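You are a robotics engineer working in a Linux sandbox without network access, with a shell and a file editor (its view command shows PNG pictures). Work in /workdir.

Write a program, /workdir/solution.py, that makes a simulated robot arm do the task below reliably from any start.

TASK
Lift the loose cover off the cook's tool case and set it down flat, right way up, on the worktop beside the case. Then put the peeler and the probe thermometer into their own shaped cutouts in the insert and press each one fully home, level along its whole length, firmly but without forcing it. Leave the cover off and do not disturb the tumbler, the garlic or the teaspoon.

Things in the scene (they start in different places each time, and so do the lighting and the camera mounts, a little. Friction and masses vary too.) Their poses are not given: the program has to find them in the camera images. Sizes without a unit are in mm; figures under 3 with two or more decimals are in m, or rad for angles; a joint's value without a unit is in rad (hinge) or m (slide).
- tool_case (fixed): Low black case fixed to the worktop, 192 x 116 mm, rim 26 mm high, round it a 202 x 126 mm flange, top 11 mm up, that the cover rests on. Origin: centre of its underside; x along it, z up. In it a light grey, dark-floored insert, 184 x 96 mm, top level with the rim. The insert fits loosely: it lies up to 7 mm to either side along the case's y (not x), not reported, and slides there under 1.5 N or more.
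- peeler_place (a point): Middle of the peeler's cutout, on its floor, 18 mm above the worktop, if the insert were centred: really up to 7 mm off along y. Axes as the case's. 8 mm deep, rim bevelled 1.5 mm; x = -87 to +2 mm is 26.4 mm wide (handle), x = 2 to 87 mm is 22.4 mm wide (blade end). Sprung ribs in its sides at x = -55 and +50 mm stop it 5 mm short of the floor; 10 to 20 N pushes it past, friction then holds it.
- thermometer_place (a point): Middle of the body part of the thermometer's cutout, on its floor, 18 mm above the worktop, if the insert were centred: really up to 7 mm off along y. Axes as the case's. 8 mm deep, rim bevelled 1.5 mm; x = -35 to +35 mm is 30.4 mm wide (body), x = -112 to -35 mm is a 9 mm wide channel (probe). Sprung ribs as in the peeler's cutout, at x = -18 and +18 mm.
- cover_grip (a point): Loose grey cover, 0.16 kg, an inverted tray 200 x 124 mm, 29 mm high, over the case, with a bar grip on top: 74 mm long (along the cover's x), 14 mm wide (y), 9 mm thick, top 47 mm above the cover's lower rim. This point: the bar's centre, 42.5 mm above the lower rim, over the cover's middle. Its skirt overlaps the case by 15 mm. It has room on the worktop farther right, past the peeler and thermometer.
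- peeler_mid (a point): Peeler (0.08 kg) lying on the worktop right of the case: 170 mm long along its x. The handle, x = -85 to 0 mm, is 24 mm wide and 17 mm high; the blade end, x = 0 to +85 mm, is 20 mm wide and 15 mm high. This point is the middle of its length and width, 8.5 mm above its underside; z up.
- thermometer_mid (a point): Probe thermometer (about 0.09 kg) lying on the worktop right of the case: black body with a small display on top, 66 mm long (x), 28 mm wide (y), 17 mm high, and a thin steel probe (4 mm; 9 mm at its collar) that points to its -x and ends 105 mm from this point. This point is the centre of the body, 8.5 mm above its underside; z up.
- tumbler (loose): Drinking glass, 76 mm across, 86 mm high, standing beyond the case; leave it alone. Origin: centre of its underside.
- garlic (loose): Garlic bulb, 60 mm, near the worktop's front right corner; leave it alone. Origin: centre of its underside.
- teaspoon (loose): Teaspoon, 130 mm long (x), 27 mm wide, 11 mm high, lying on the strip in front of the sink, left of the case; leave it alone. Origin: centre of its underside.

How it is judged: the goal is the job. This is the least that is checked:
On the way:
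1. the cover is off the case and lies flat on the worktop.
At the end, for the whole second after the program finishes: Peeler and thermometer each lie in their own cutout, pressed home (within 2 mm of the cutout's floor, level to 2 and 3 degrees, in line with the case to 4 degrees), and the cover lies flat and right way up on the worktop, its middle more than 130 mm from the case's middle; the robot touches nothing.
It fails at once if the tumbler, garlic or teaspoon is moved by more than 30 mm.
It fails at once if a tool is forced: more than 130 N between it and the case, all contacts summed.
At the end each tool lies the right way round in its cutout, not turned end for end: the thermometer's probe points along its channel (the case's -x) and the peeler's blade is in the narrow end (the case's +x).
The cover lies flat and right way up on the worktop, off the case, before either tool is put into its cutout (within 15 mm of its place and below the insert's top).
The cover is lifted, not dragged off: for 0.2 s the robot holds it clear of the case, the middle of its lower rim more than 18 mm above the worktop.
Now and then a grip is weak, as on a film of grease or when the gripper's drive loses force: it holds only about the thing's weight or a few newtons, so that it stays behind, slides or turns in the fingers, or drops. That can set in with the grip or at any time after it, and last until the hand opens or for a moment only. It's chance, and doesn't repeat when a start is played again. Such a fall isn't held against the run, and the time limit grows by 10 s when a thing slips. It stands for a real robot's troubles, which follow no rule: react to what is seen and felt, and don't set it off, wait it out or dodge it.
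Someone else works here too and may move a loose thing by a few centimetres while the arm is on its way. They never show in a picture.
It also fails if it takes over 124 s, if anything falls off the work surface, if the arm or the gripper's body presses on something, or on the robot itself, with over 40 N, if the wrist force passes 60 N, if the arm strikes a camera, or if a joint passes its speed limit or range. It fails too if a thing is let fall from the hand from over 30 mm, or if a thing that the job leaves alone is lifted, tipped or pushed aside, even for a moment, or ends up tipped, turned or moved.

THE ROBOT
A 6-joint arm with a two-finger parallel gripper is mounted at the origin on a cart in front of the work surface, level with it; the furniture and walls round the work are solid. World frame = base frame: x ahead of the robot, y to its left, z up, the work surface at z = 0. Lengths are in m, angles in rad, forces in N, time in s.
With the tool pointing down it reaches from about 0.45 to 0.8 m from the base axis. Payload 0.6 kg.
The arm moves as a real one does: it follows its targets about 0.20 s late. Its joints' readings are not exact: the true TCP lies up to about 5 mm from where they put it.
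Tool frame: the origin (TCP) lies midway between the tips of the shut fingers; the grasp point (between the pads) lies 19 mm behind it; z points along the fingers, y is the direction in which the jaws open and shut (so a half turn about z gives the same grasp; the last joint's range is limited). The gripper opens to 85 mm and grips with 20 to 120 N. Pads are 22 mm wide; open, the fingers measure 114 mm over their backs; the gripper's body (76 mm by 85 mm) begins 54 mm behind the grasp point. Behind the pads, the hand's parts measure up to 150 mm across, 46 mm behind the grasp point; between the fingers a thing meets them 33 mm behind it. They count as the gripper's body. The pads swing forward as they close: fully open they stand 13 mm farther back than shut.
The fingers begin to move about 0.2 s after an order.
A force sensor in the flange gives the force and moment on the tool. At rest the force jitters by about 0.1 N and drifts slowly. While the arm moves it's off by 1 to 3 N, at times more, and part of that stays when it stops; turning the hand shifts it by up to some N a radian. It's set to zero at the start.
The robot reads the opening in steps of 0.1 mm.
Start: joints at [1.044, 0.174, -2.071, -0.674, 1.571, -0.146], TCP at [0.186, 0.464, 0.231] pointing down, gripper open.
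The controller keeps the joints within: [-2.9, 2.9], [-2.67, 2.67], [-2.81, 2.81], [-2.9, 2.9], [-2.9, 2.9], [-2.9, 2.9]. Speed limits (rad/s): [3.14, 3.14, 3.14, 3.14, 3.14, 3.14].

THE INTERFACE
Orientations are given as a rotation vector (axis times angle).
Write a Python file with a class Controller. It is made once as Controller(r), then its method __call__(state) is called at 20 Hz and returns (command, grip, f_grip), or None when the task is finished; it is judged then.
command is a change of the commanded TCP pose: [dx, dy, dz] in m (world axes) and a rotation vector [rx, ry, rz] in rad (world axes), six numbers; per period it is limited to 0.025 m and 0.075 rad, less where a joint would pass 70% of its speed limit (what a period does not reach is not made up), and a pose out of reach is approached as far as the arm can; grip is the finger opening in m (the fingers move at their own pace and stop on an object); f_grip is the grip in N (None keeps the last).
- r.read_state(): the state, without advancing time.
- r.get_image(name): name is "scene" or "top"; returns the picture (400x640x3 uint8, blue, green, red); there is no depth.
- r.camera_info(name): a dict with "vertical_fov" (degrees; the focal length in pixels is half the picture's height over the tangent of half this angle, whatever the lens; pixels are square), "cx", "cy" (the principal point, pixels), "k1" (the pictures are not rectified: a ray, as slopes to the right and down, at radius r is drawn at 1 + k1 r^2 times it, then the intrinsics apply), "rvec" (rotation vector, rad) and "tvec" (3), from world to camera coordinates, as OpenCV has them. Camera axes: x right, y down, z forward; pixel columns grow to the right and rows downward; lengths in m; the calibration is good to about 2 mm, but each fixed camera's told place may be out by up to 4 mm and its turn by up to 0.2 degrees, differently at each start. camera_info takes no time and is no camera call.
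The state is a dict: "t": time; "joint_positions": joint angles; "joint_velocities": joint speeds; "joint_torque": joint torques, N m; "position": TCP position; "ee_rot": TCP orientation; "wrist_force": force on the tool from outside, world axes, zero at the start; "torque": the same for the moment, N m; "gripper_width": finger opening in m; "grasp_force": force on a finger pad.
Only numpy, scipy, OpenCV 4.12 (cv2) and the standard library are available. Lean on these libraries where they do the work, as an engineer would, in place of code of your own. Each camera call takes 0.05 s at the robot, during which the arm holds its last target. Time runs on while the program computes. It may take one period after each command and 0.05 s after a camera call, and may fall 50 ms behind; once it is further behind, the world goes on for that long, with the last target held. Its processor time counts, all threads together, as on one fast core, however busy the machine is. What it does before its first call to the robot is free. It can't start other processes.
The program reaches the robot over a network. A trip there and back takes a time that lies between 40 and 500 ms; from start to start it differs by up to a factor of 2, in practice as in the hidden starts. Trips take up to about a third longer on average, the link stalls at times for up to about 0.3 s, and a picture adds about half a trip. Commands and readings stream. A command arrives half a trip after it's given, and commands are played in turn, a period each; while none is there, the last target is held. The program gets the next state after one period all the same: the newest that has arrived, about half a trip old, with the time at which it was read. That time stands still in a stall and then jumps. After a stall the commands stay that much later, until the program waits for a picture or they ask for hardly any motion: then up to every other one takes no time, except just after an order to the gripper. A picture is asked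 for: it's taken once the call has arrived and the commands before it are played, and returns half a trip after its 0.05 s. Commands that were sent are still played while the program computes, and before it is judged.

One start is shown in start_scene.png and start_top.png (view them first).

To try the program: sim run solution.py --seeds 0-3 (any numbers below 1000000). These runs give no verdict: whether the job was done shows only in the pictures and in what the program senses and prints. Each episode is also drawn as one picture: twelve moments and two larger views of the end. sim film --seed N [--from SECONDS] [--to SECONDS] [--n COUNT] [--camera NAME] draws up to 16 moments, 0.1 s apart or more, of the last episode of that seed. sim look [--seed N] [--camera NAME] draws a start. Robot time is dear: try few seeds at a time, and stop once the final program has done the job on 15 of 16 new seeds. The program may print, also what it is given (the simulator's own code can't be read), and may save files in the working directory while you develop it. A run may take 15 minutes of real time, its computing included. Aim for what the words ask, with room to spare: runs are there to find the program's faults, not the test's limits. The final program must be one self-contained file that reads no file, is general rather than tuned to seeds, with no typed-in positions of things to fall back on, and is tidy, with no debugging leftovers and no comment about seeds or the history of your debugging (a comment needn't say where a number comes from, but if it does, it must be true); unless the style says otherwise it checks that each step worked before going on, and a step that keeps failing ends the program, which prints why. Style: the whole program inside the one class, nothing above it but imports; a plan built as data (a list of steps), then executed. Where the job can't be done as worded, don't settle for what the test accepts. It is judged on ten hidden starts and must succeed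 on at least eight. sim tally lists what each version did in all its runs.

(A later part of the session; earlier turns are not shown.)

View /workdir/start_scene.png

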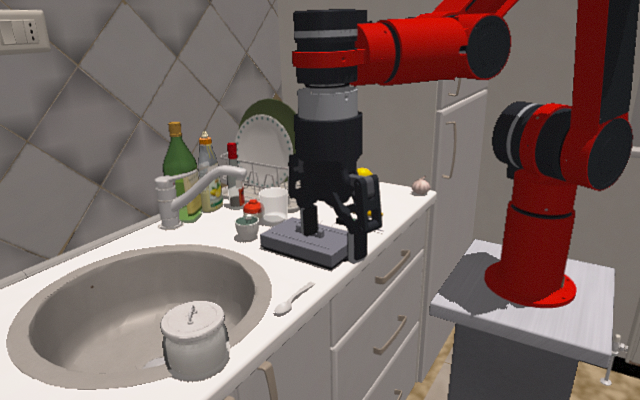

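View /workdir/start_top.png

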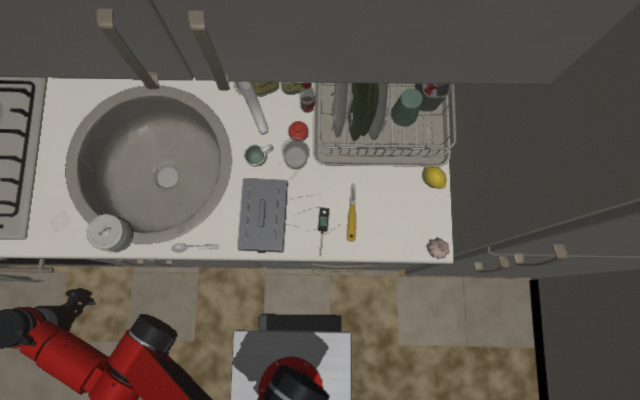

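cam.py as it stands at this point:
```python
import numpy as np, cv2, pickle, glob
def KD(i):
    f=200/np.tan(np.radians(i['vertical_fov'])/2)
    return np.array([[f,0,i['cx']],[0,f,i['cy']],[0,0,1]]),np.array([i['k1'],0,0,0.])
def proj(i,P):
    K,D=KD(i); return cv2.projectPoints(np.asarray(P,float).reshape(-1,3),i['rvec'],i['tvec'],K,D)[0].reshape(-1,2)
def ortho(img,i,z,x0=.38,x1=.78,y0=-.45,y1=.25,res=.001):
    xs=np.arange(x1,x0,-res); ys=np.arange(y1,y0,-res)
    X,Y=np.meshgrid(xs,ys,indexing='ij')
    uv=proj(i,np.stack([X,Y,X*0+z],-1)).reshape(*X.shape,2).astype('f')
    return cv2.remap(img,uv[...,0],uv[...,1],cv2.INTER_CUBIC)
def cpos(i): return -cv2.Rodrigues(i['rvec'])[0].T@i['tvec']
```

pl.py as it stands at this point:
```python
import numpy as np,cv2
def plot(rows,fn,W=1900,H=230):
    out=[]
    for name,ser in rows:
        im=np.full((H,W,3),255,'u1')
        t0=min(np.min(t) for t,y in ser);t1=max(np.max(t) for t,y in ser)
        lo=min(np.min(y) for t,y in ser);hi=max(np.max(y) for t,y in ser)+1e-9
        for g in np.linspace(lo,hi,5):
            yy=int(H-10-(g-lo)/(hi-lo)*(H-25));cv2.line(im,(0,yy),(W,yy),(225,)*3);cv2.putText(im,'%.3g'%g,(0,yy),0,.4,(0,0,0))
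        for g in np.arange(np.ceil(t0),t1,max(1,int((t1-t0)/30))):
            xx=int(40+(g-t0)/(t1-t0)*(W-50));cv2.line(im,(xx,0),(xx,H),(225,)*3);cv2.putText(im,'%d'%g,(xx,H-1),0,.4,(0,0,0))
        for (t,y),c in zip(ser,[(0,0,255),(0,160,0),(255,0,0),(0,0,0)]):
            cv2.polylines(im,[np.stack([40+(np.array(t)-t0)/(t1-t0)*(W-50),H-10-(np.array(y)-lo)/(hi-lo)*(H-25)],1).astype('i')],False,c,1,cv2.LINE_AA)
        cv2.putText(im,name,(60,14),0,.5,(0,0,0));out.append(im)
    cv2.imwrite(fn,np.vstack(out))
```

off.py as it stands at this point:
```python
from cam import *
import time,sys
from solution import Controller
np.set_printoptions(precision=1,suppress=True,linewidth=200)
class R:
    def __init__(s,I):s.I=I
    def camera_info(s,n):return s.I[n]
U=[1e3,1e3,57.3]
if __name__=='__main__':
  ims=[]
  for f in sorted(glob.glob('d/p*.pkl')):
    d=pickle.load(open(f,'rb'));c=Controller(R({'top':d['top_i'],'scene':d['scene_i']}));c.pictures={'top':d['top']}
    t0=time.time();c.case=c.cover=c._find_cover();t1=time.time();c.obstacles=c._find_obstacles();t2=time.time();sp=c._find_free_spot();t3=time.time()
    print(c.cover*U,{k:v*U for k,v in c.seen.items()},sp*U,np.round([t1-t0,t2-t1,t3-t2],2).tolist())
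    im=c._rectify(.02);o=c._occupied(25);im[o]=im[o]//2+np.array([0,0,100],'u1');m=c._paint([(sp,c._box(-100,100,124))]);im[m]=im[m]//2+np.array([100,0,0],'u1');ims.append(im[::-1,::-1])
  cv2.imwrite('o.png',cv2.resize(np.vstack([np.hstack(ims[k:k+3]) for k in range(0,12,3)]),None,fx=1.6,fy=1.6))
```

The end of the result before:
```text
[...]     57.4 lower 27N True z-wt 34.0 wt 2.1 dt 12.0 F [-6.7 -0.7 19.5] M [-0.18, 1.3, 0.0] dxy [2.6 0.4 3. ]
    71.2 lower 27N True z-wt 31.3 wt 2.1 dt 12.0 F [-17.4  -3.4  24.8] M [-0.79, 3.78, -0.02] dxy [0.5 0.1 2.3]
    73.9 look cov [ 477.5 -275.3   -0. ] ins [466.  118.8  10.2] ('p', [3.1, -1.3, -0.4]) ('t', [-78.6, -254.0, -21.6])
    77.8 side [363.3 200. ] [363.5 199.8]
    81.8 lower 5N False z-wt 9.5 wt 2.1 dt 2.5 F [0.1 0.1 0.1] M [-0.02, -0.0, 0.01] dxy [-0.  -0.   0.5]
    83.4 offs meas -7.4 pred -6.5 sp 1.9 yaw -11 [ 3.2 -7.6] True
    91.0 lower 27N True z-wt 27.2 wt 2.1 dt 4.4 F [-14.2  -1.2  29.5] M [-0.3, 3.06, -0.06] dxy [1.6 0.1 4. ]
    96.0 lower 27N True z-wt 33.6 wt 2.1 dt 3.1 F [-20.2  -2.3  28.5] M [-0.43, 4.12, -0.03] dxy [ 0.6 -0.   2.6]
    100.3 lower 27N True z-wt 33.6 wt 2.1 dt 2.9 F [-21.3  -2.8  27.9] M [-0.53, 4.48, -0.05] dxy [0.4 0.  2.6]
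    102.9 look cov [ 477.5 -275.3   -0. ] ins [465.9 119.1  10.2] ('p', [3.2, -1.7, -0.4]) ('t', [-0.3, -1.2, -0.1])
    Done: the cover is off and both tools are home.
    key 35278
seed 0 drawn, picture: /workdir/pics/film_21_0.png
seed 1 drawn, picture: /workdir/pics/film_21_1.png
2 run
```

```bash
cd /workdir; cat > an.py <<'E'
from cam import *;from pl import *
from scipy.spatial.transform import Rotation as Rot
import sys
np.set_printoptions(precision=2,suppress=True,linewidth=200)
log,pics,I,ev=pickle.load(open(f'd/r{sys.argv[1]}.pkl','rb'))
for l in log:
    if l[3]=='close' and l[0]['grasp_force']<30 and l[2]<.034+(.004 if l[0]['t']>30 else 0): print(round(l[0]['t'],2),round(l[2]*1e3),round(l[0]['gripper_width']*1e3,1),round(l[0]['grasp_force'],2),l[0]['wrist_force'],l[0]['torque'])
t=np.array([l[0]['t'] for l in log]);P=np.array([l[0]['position'] for l in log]);C=np.array([l[1] for l in log]);F=np.array([l[0]['wrist_force'] for l in log]);R=Rot.from_rotvec([l[0]['ee_rot'] for l in log]).apply([0,0,1]);Q=np.array([l[0]['joint_positions'] for l in log]);T=np.array([l[0]['joint_torque'] for l in log])
m=(t>float(sys.argv[2]))&(t<float(sys.argv[3]));t=t[m];F=F[m]-F[m][0]
plot([('z',[(t,np.minimum(P[m,2],.05)*1e3),(t,np.minimum(C[m,2],.05)*1e3)]),('err',[(t,np.clip(P-C,-.007,.007)[m,k]*1e3) for k in range(3)]),('F',[(t,F[:,k]) for k in range(3)]),('tilt',[(t,R[m,k]) for k in range(2)])],'o.png')
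E
python3 an.py 35278 85 101
```

View /workdir/o.png

View /workdir/pics/film_21_0.png

```text
12.49 34 47.0 0.0 [-5.56 -0.83 -0.16] [-0.01  0.04 -0.03]
12.56 33 45.3 0.0 [-5.44 -0.9  -0.47] [-0.02  0.03 -0.03]
12.6 32 44.6 0.0 [-5.64 -0.94 -0.18] [-0.01  0.04 -0.03]
12.66 31 43.3 0.0 [-5.88 -0.86 -0.32] [-0.02  0.03 -0.02]
12.71 30 42.3 0.0 [-5.47 -0.91  0.  ] [-0.01  0.04 -0.02]
12.76 29 41.3 0.0 [-5.68 -0.59 -0.3 ] [-0.02  0.02 -0.02]
12.81 28 40.3 0.0 [-5.7  -0.67 -0.24] [-0.02  0.04 -0.02]
12.84 27 40.0 0.0 [-5.52 -0.71 -0.41] [-0.02  0.03 -0.04]
12.91 26 38.3 0.0 [-5.67 -0.78 -0.42] [-0.02  0.04 -0.02]
12.96 25 37.3 0.0 [-5.59 -0.87 -0.25] [-0.01  0.04 -0.03]
13.02 24 36.2 0.0 [-5.58 -0.95 -0.34] [-0.01  0.03 -0.03]
13.06 23 35.4 0.0 [-5.83 -0.95 -0.24] [-0.02  0.03 -0.02]
13.11 22 34.4 0.0 [-5.67 -0.71 -0.17] [-0.01  0.04 -0.01]
13.14 21 34.1 0.0 [-5.65 -0.86 -0.04] [-0.02  0.03 -0.03]
13.21 20 32.4 0.0 [-5.75 -0.86  0.01] [-0.02  0.04 -0.03]
13.26 19 31.4 0.0 [-5.73 -0.72 -0.26] [-0.02  0.03 -0.03]
13.31 19 30.4 0.11 [-5.34 -1.78 -0.02] [-0.14  0.03 -0.02]
13.34 19 30.1 0.12 [-5.63 -1.11  0.06] [-0.1   0.05 -0.03]
13.39 19 29.0 0.38 [-5.63 -1.45  0.32] [-0.18  0.05 -0.04]
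13.43 19 28.1 0.13 [-5.53 -1.49  0.35] [-0.12  0.02 -0.02]
13.51 19 26.4 1.59 [-5.98 -1.25  2.04] [-0.45  0.02 -0.05]
13.56 19 25.4 2.03 [-5.76 -3.29  1.74] [-0.73  0.04 -0.06]
13.61 19 24.4 2.77 [-5.7  -4.59  1.95] [-1.    0.04 -0.05]
13.66 19 23.4 3.33 [-5.78 -5.72  2.38] [-1.26  0.05 -0.06]
13.71 19 22.4 3.97 [-5.84 -7.17  2.32] [-1.5   0.03 -0.07]
13.76 0 21.4 4.56 [-5.67 -8.34  2.59] [-1.76  0.01 -0.06]
13.81 0 20.4 5.11 [-5.33 -9.84  2.48] [-1.97 -0.01 -0.08]
13.85 0 19.7 4.63 [ -5.22 -11.52   2.11] [-2.06  0.01 -0.06]
13.91 0 19.2 5.01 [ -5.8  -10.52   2.92] [-2.03  0.05 -0.07]
13.93 0 19.2 5.18 [ -5.88 -10.39   2.67] [-2.08  0.05 -0.06]
14.0 0 19.2 4.79 [-5.88 -9.79  2.87] [-1.94  0.1  -0.06]
14.04 0 19.0 4.23 [-5.99 -8.65  3.16] [-1.72  0.09 -0.06]
14.1 0 19.0 2.81 [-7.12 -5.71  3.87] [-1.17  0.23 -0.06]
14.16 0 19.0 1.0 [-5.69 -2.03  2.15] [-0.41  0.02 -0.03]
14.2 0 19.0 0.01 [-5.12  0.11  0.2 ] [ 0.01  0.02 -0.02]
14.26 0 19.0 0.0 [-6.02 -0.76  0.08] [-0.02  0.05 -0.02]
14.3 0 19.0 0.0 [-5.78 -0.56 -0.1 ] [-0.02  0.02 -0.01]
14.35 0 18.5 0.0 [-5.79 -0.5   0.09] [-0.02  0.04 -0.02]
14.39 0 13.2 22.62 [-9.54 -1.73  7.39] [ 0.12  0.75 -0.15]
34.73 38 42.0 0.0 [-7.05  0.    0.57] [-0.02  0.01 -0.06]
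34.78 37 42.0 0.0 [-7.15 -0.01  0.52] [-0.01  0.03 -0.05]
34.83 36 42.0 0.0 [-7.13 -0.17  0.62] [-0.02  0.03 -0.04]
34.89 35 42.0 0.0 [-7.2  -0.08  0.69] [-0.02  0.02 -0.04]
34.93 34 42.0 0.0 [-7.19 -0.21  0.66] [-0.01  0.02 -0.05]
34.98 33 42.0 0.0 [-7.08  0.07  0.46] [-0.01  0.03 -0.05]
35.03 32 42.0 0.0 [-7.26 -0.    0.6 ] [-0.02  0.02 -0.05]
35.08 31 42.0 0.0 [-7.08 -0.03  0.55] [-0.01  0.03 -0.05]
35.11 30 42.0 0.0 [-7.22  0.    0.66] [-0.02  0.02 -0.04]
35.17 29 42.0 0.0 [-7.19  0.17  0.75] [-0.01  0.01 -0.05]
35.23 28 40.3 0.0 [-7.    0.11  0.53] [-0.02  0.03 -0.03]
35.29 27 39.2 0.0 [-7.28  0.09  0.48] [-0.02  0.03 -0.04]
35.33 26 38.6 0.0 [-7.16 -0.05  0.65] [-0.03  0.03 -0.04]
35.38 25 37.3 0.0 [-7.25 -0.07  0.59] [-0.02  0.02 -0.04]
35.42 24 36.6 0.0 [-7.05 -0.11  0.78] [-0.02  0.02 -0.05]
35.48 23 35.4 0.0 [-7.13  0.01  0.62] [-0.01  0.02 -0.04]
35.53 22 34.4 0.0 [-7.13 -0.3   0.54] [-0.02  0.01 -0.04]
35.58 21 33.4 0.0 [-7.19 -0.08  0.63] [-0.02  0.03 -0.05]
35.63 20 32.4 0.0 [-7.08 -0.17  0.53] [-0.02  0.03 -0.05]
35.68 19 31.4 0.0 [-7.39 -0.08  0.83] [-0.03  0.03 -0.03]
35.73 18 30.5 0.0 [-7.28  0.02  0.52] [-0.02  0.03 -0.04]
35.77 18 29.5 0.0 [-7.21 -0.04  0.42] [-0.01  0.02 -0.03]
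35.83 18 28.3 0.0 [-7.33  0.25  0.55] [-0.02  0.02 -0.06]
35.87 18 28.0 0.0 [-7.41  0.05  0.77] [-0.02  0.02 -0.05]
35.92 18 26.6 0.06 [-7.31  0.02  0.73] [-0.01  0.04 -0.05]
35.98 18 25.3 0.0 [-7.46  0.58  0.88] [-0.    0.03 -0.05]
36.03 18 24.4 13.73 [-7.21 -0.01  1.09] [-0.02 -0.01 -0.04]
82.17 38 46.0 0.0 [-7.79  0.56  0.7 ] [-0.02  0.04 -0.06]
82.21 37 46.0 0.0 [-7.74  0.55  0.83] [-0.01  0.02 -0.04]
82.26 36 46.0 0.0 [-7.61  0.45  0.84] [-0.02  0.03 -0.05]
82.29 35 46.0 0.0 [-7.54  0.75  0.61] [-0.02  0.03 -0.04]
82.37 34 46.0 0.0 [-7.75  0.65  0.86] [-0.01  0.03 -0.04]
82.42 33 45.2 0.0 [-7.56  0.61  0.77] [-0.02  0.04 -0.07]
82.47 32 44.3 0.0 [-7.7   0.46  0.6 ] [-0.01  0.03 -0.06]
82.52 31 43.3 0.0 [-7.53  0.38  0.68] [-0.01  0.03 -0.04]
82.57 30 42.3 0.0 [-7.84  0.59  0.7 ] [-0.02  0.03 -0.05]
82.62 29 41.3 0.0 [-7.73  0.39  0.82] [-0.    0.03 -0.06]
82.66 28 40.6 0.0 [-7.87  0.6   0.91] [-0.03  0.04 -0.05]
82.72 27 39.3 0.0 [-7.91  0.76  0.77] [-0.03  0.02 -0.05]
82.76 26 38.6 0.0 [-7.6   0.73  0.75] [-0.01  0.02 -0.06]
82.82 25 37.3 0.0 [-7.71  0.64  0.69] [-0.02  0.04 -0.06]
82.86 24 36.6 0.0 [-7.73  0.62  0.64] [-0.01  0.03 -0.06]
82.92 23 35.4 0.0 [-7.46  0.51  0.72] [-0.02  0.03 -0.05]
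82.97 22 34.2 0.0 [-7.65  0.7   0.68] [-0.01  0.03 -0.04]
83.01 22 33.5 0.0 [-7.61  0.68  0.79] [-0.02  0.04 -0.05]
83.05 22 33.1 0.0 [-7.59  0.56  0.49] [-0.02  0.02 -0.05]
83.12 22 31.4 0.0 [-7.49  0.71  0.37] [-0.02  0.03 -0.06]
83.17 22 30.4 0.0 [-7.68  0.62  0.93] [-0.01  0.02 -0.04]
83.22 22 29.3 0.28 [-7.66  0.36  0.99] [-0.1   0.06 -0.05]
83.27 22 28.3 0.21 [-7.76  0.01  0.78] [-0.09  0.07 -0.05]
83.32 22 27.5 13.44 [-7.33 -0.16  0.74] [-0.1   0.04 -0.06]
83.36 22 27.0 26.59 [-9.58  1.27  5.57] [ 0.14  0.46 -0.06]
```

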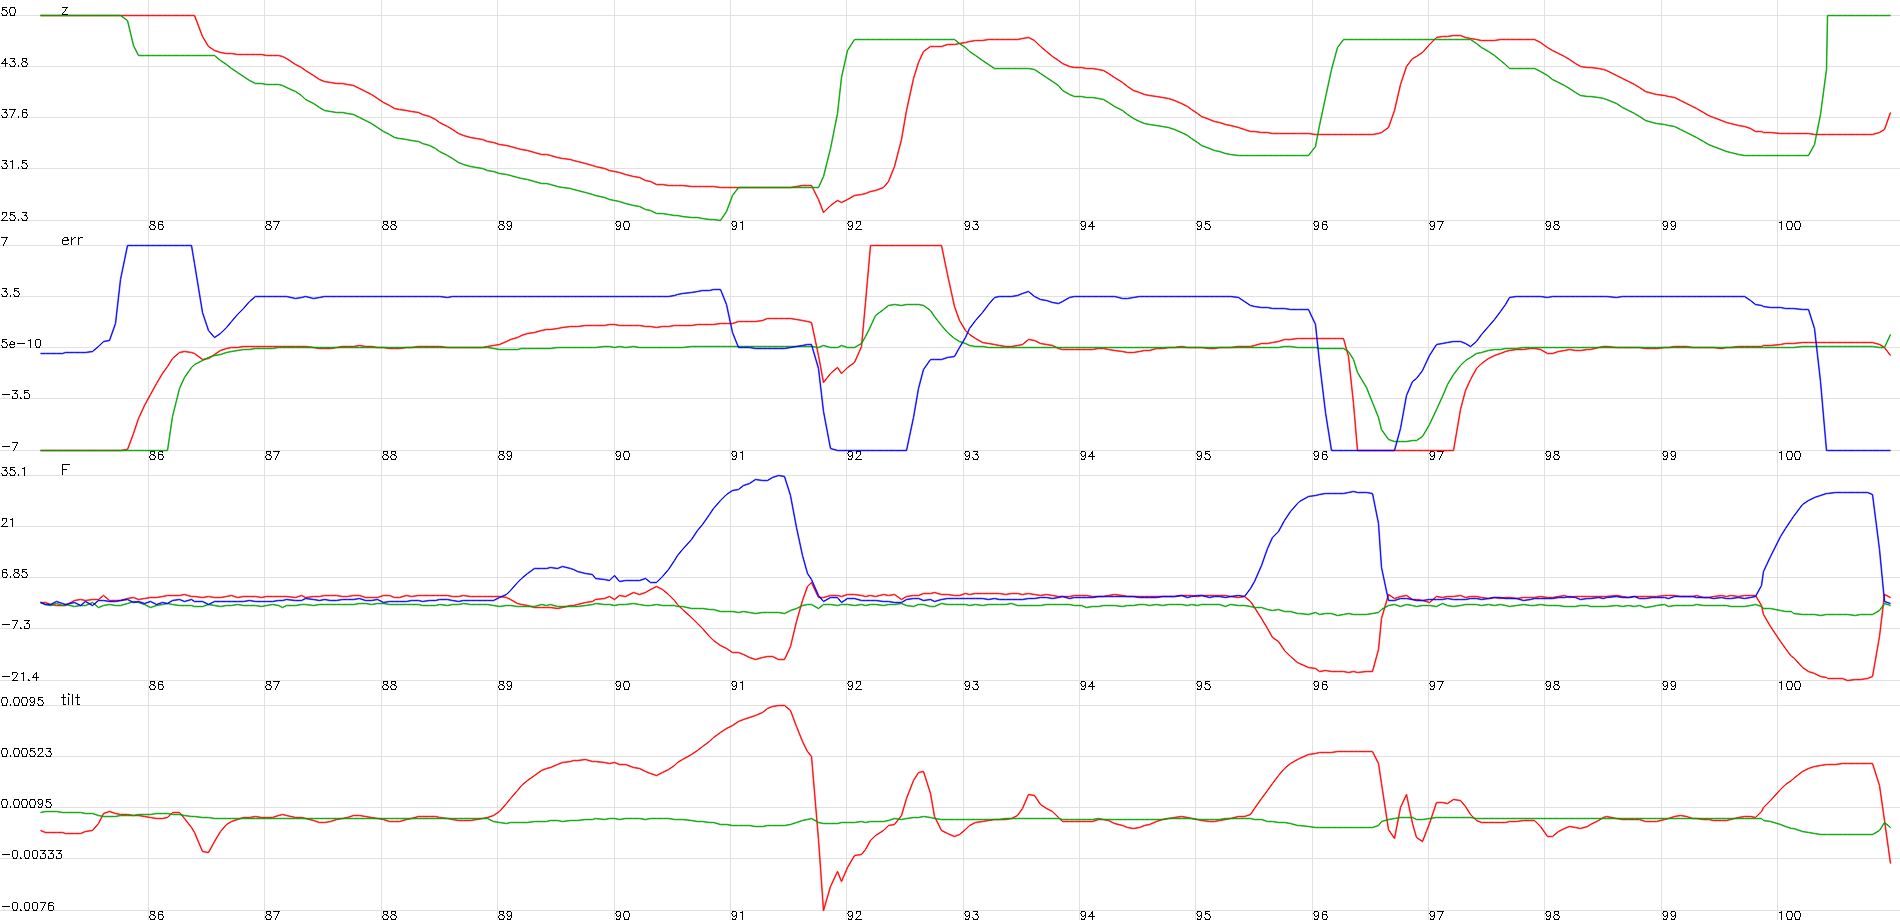

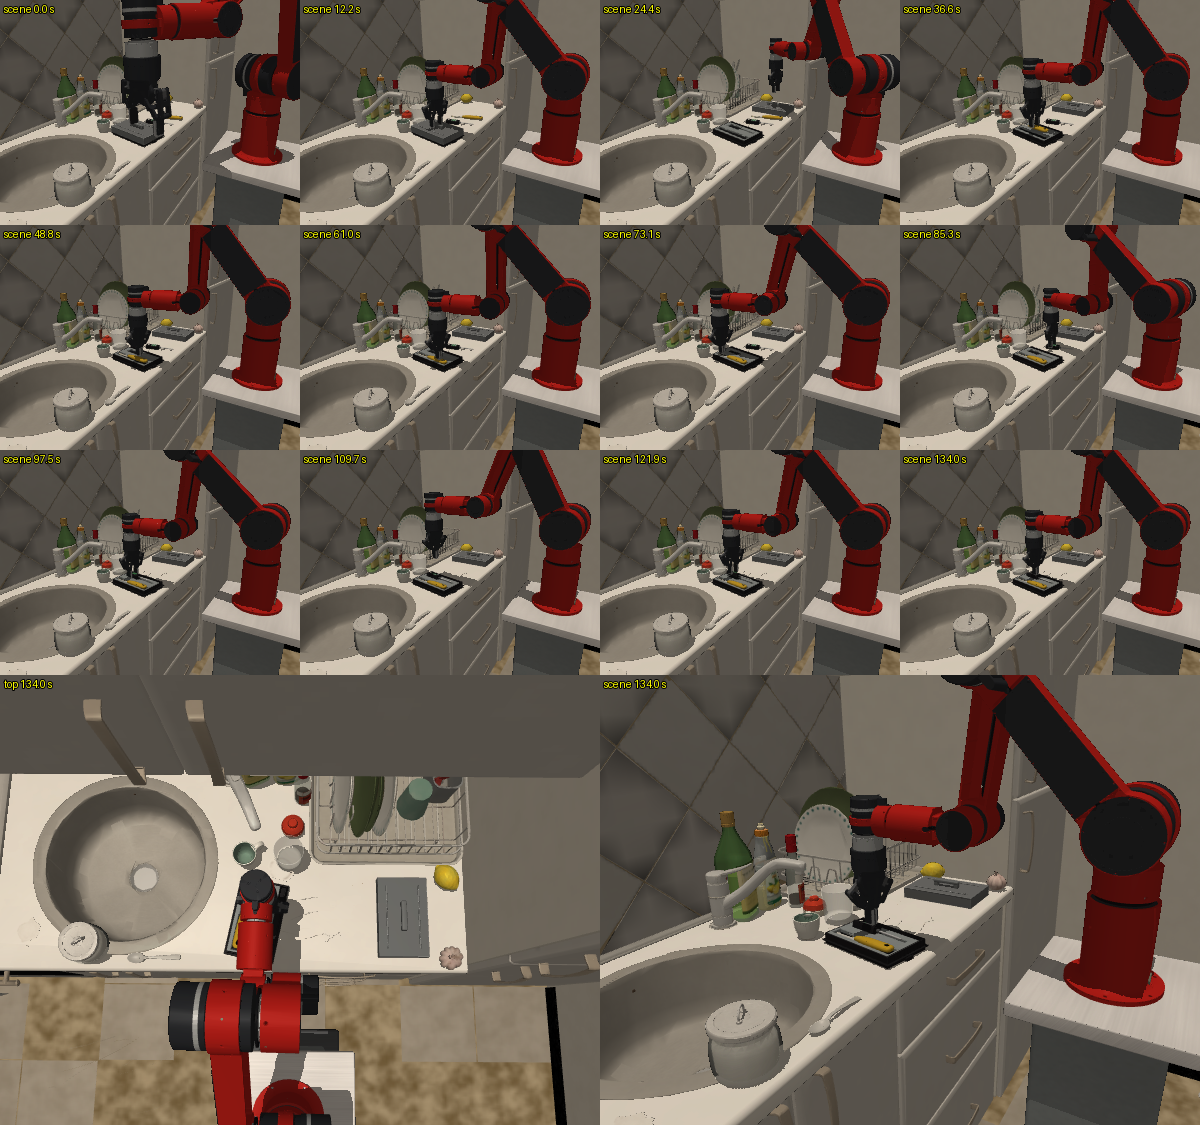

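```bash
cd /workdir; cat > off2.py <<'E'
from off import *
ims=[]
for f in sorted(glob.glob('d/p*.pkl')):
    d=pickle.load(open(f,'rb'));c=Controller(R({'top':d['top_i'],'scene':d['scene_i']}));c.pictures={'top':d['top']}
    p=c._find_cover()
    X,Y=np.meshgrid(np.arange(115,-115,-.5),np.arange(80,-80,-.5),indexing='ij')
    uv=c._project(c._to_world(p,np.c_[X.ravel(),Y.ravel()]),.040).reshape(*X.shape,2).astype('f')
    im=cv2.remap(d['top'],uv,None,cv2.INTER_CUBIC)
    prof=im[60:400].mean((0,2))
    pl=np.full((200,320,3),255,'u1');cv2.polylines(pl,[np.c_[np.arange(320),200-prof*.9].astype('i')],False,(0,0,0))
    for k in(36,284,160):pl[:,k]=(0,0,255);im[::6,k]=(0,0,255)
    im[[30,430],::6]=(0,0,255)
    ims.append(np.vstack([im,pl]))
cv2.imwrite('o.png',np.vstack([np.hstack(ims[:6]),np.hstack(ims[6:])]))
E
python3 off2.py
```

View /workdir/o.png

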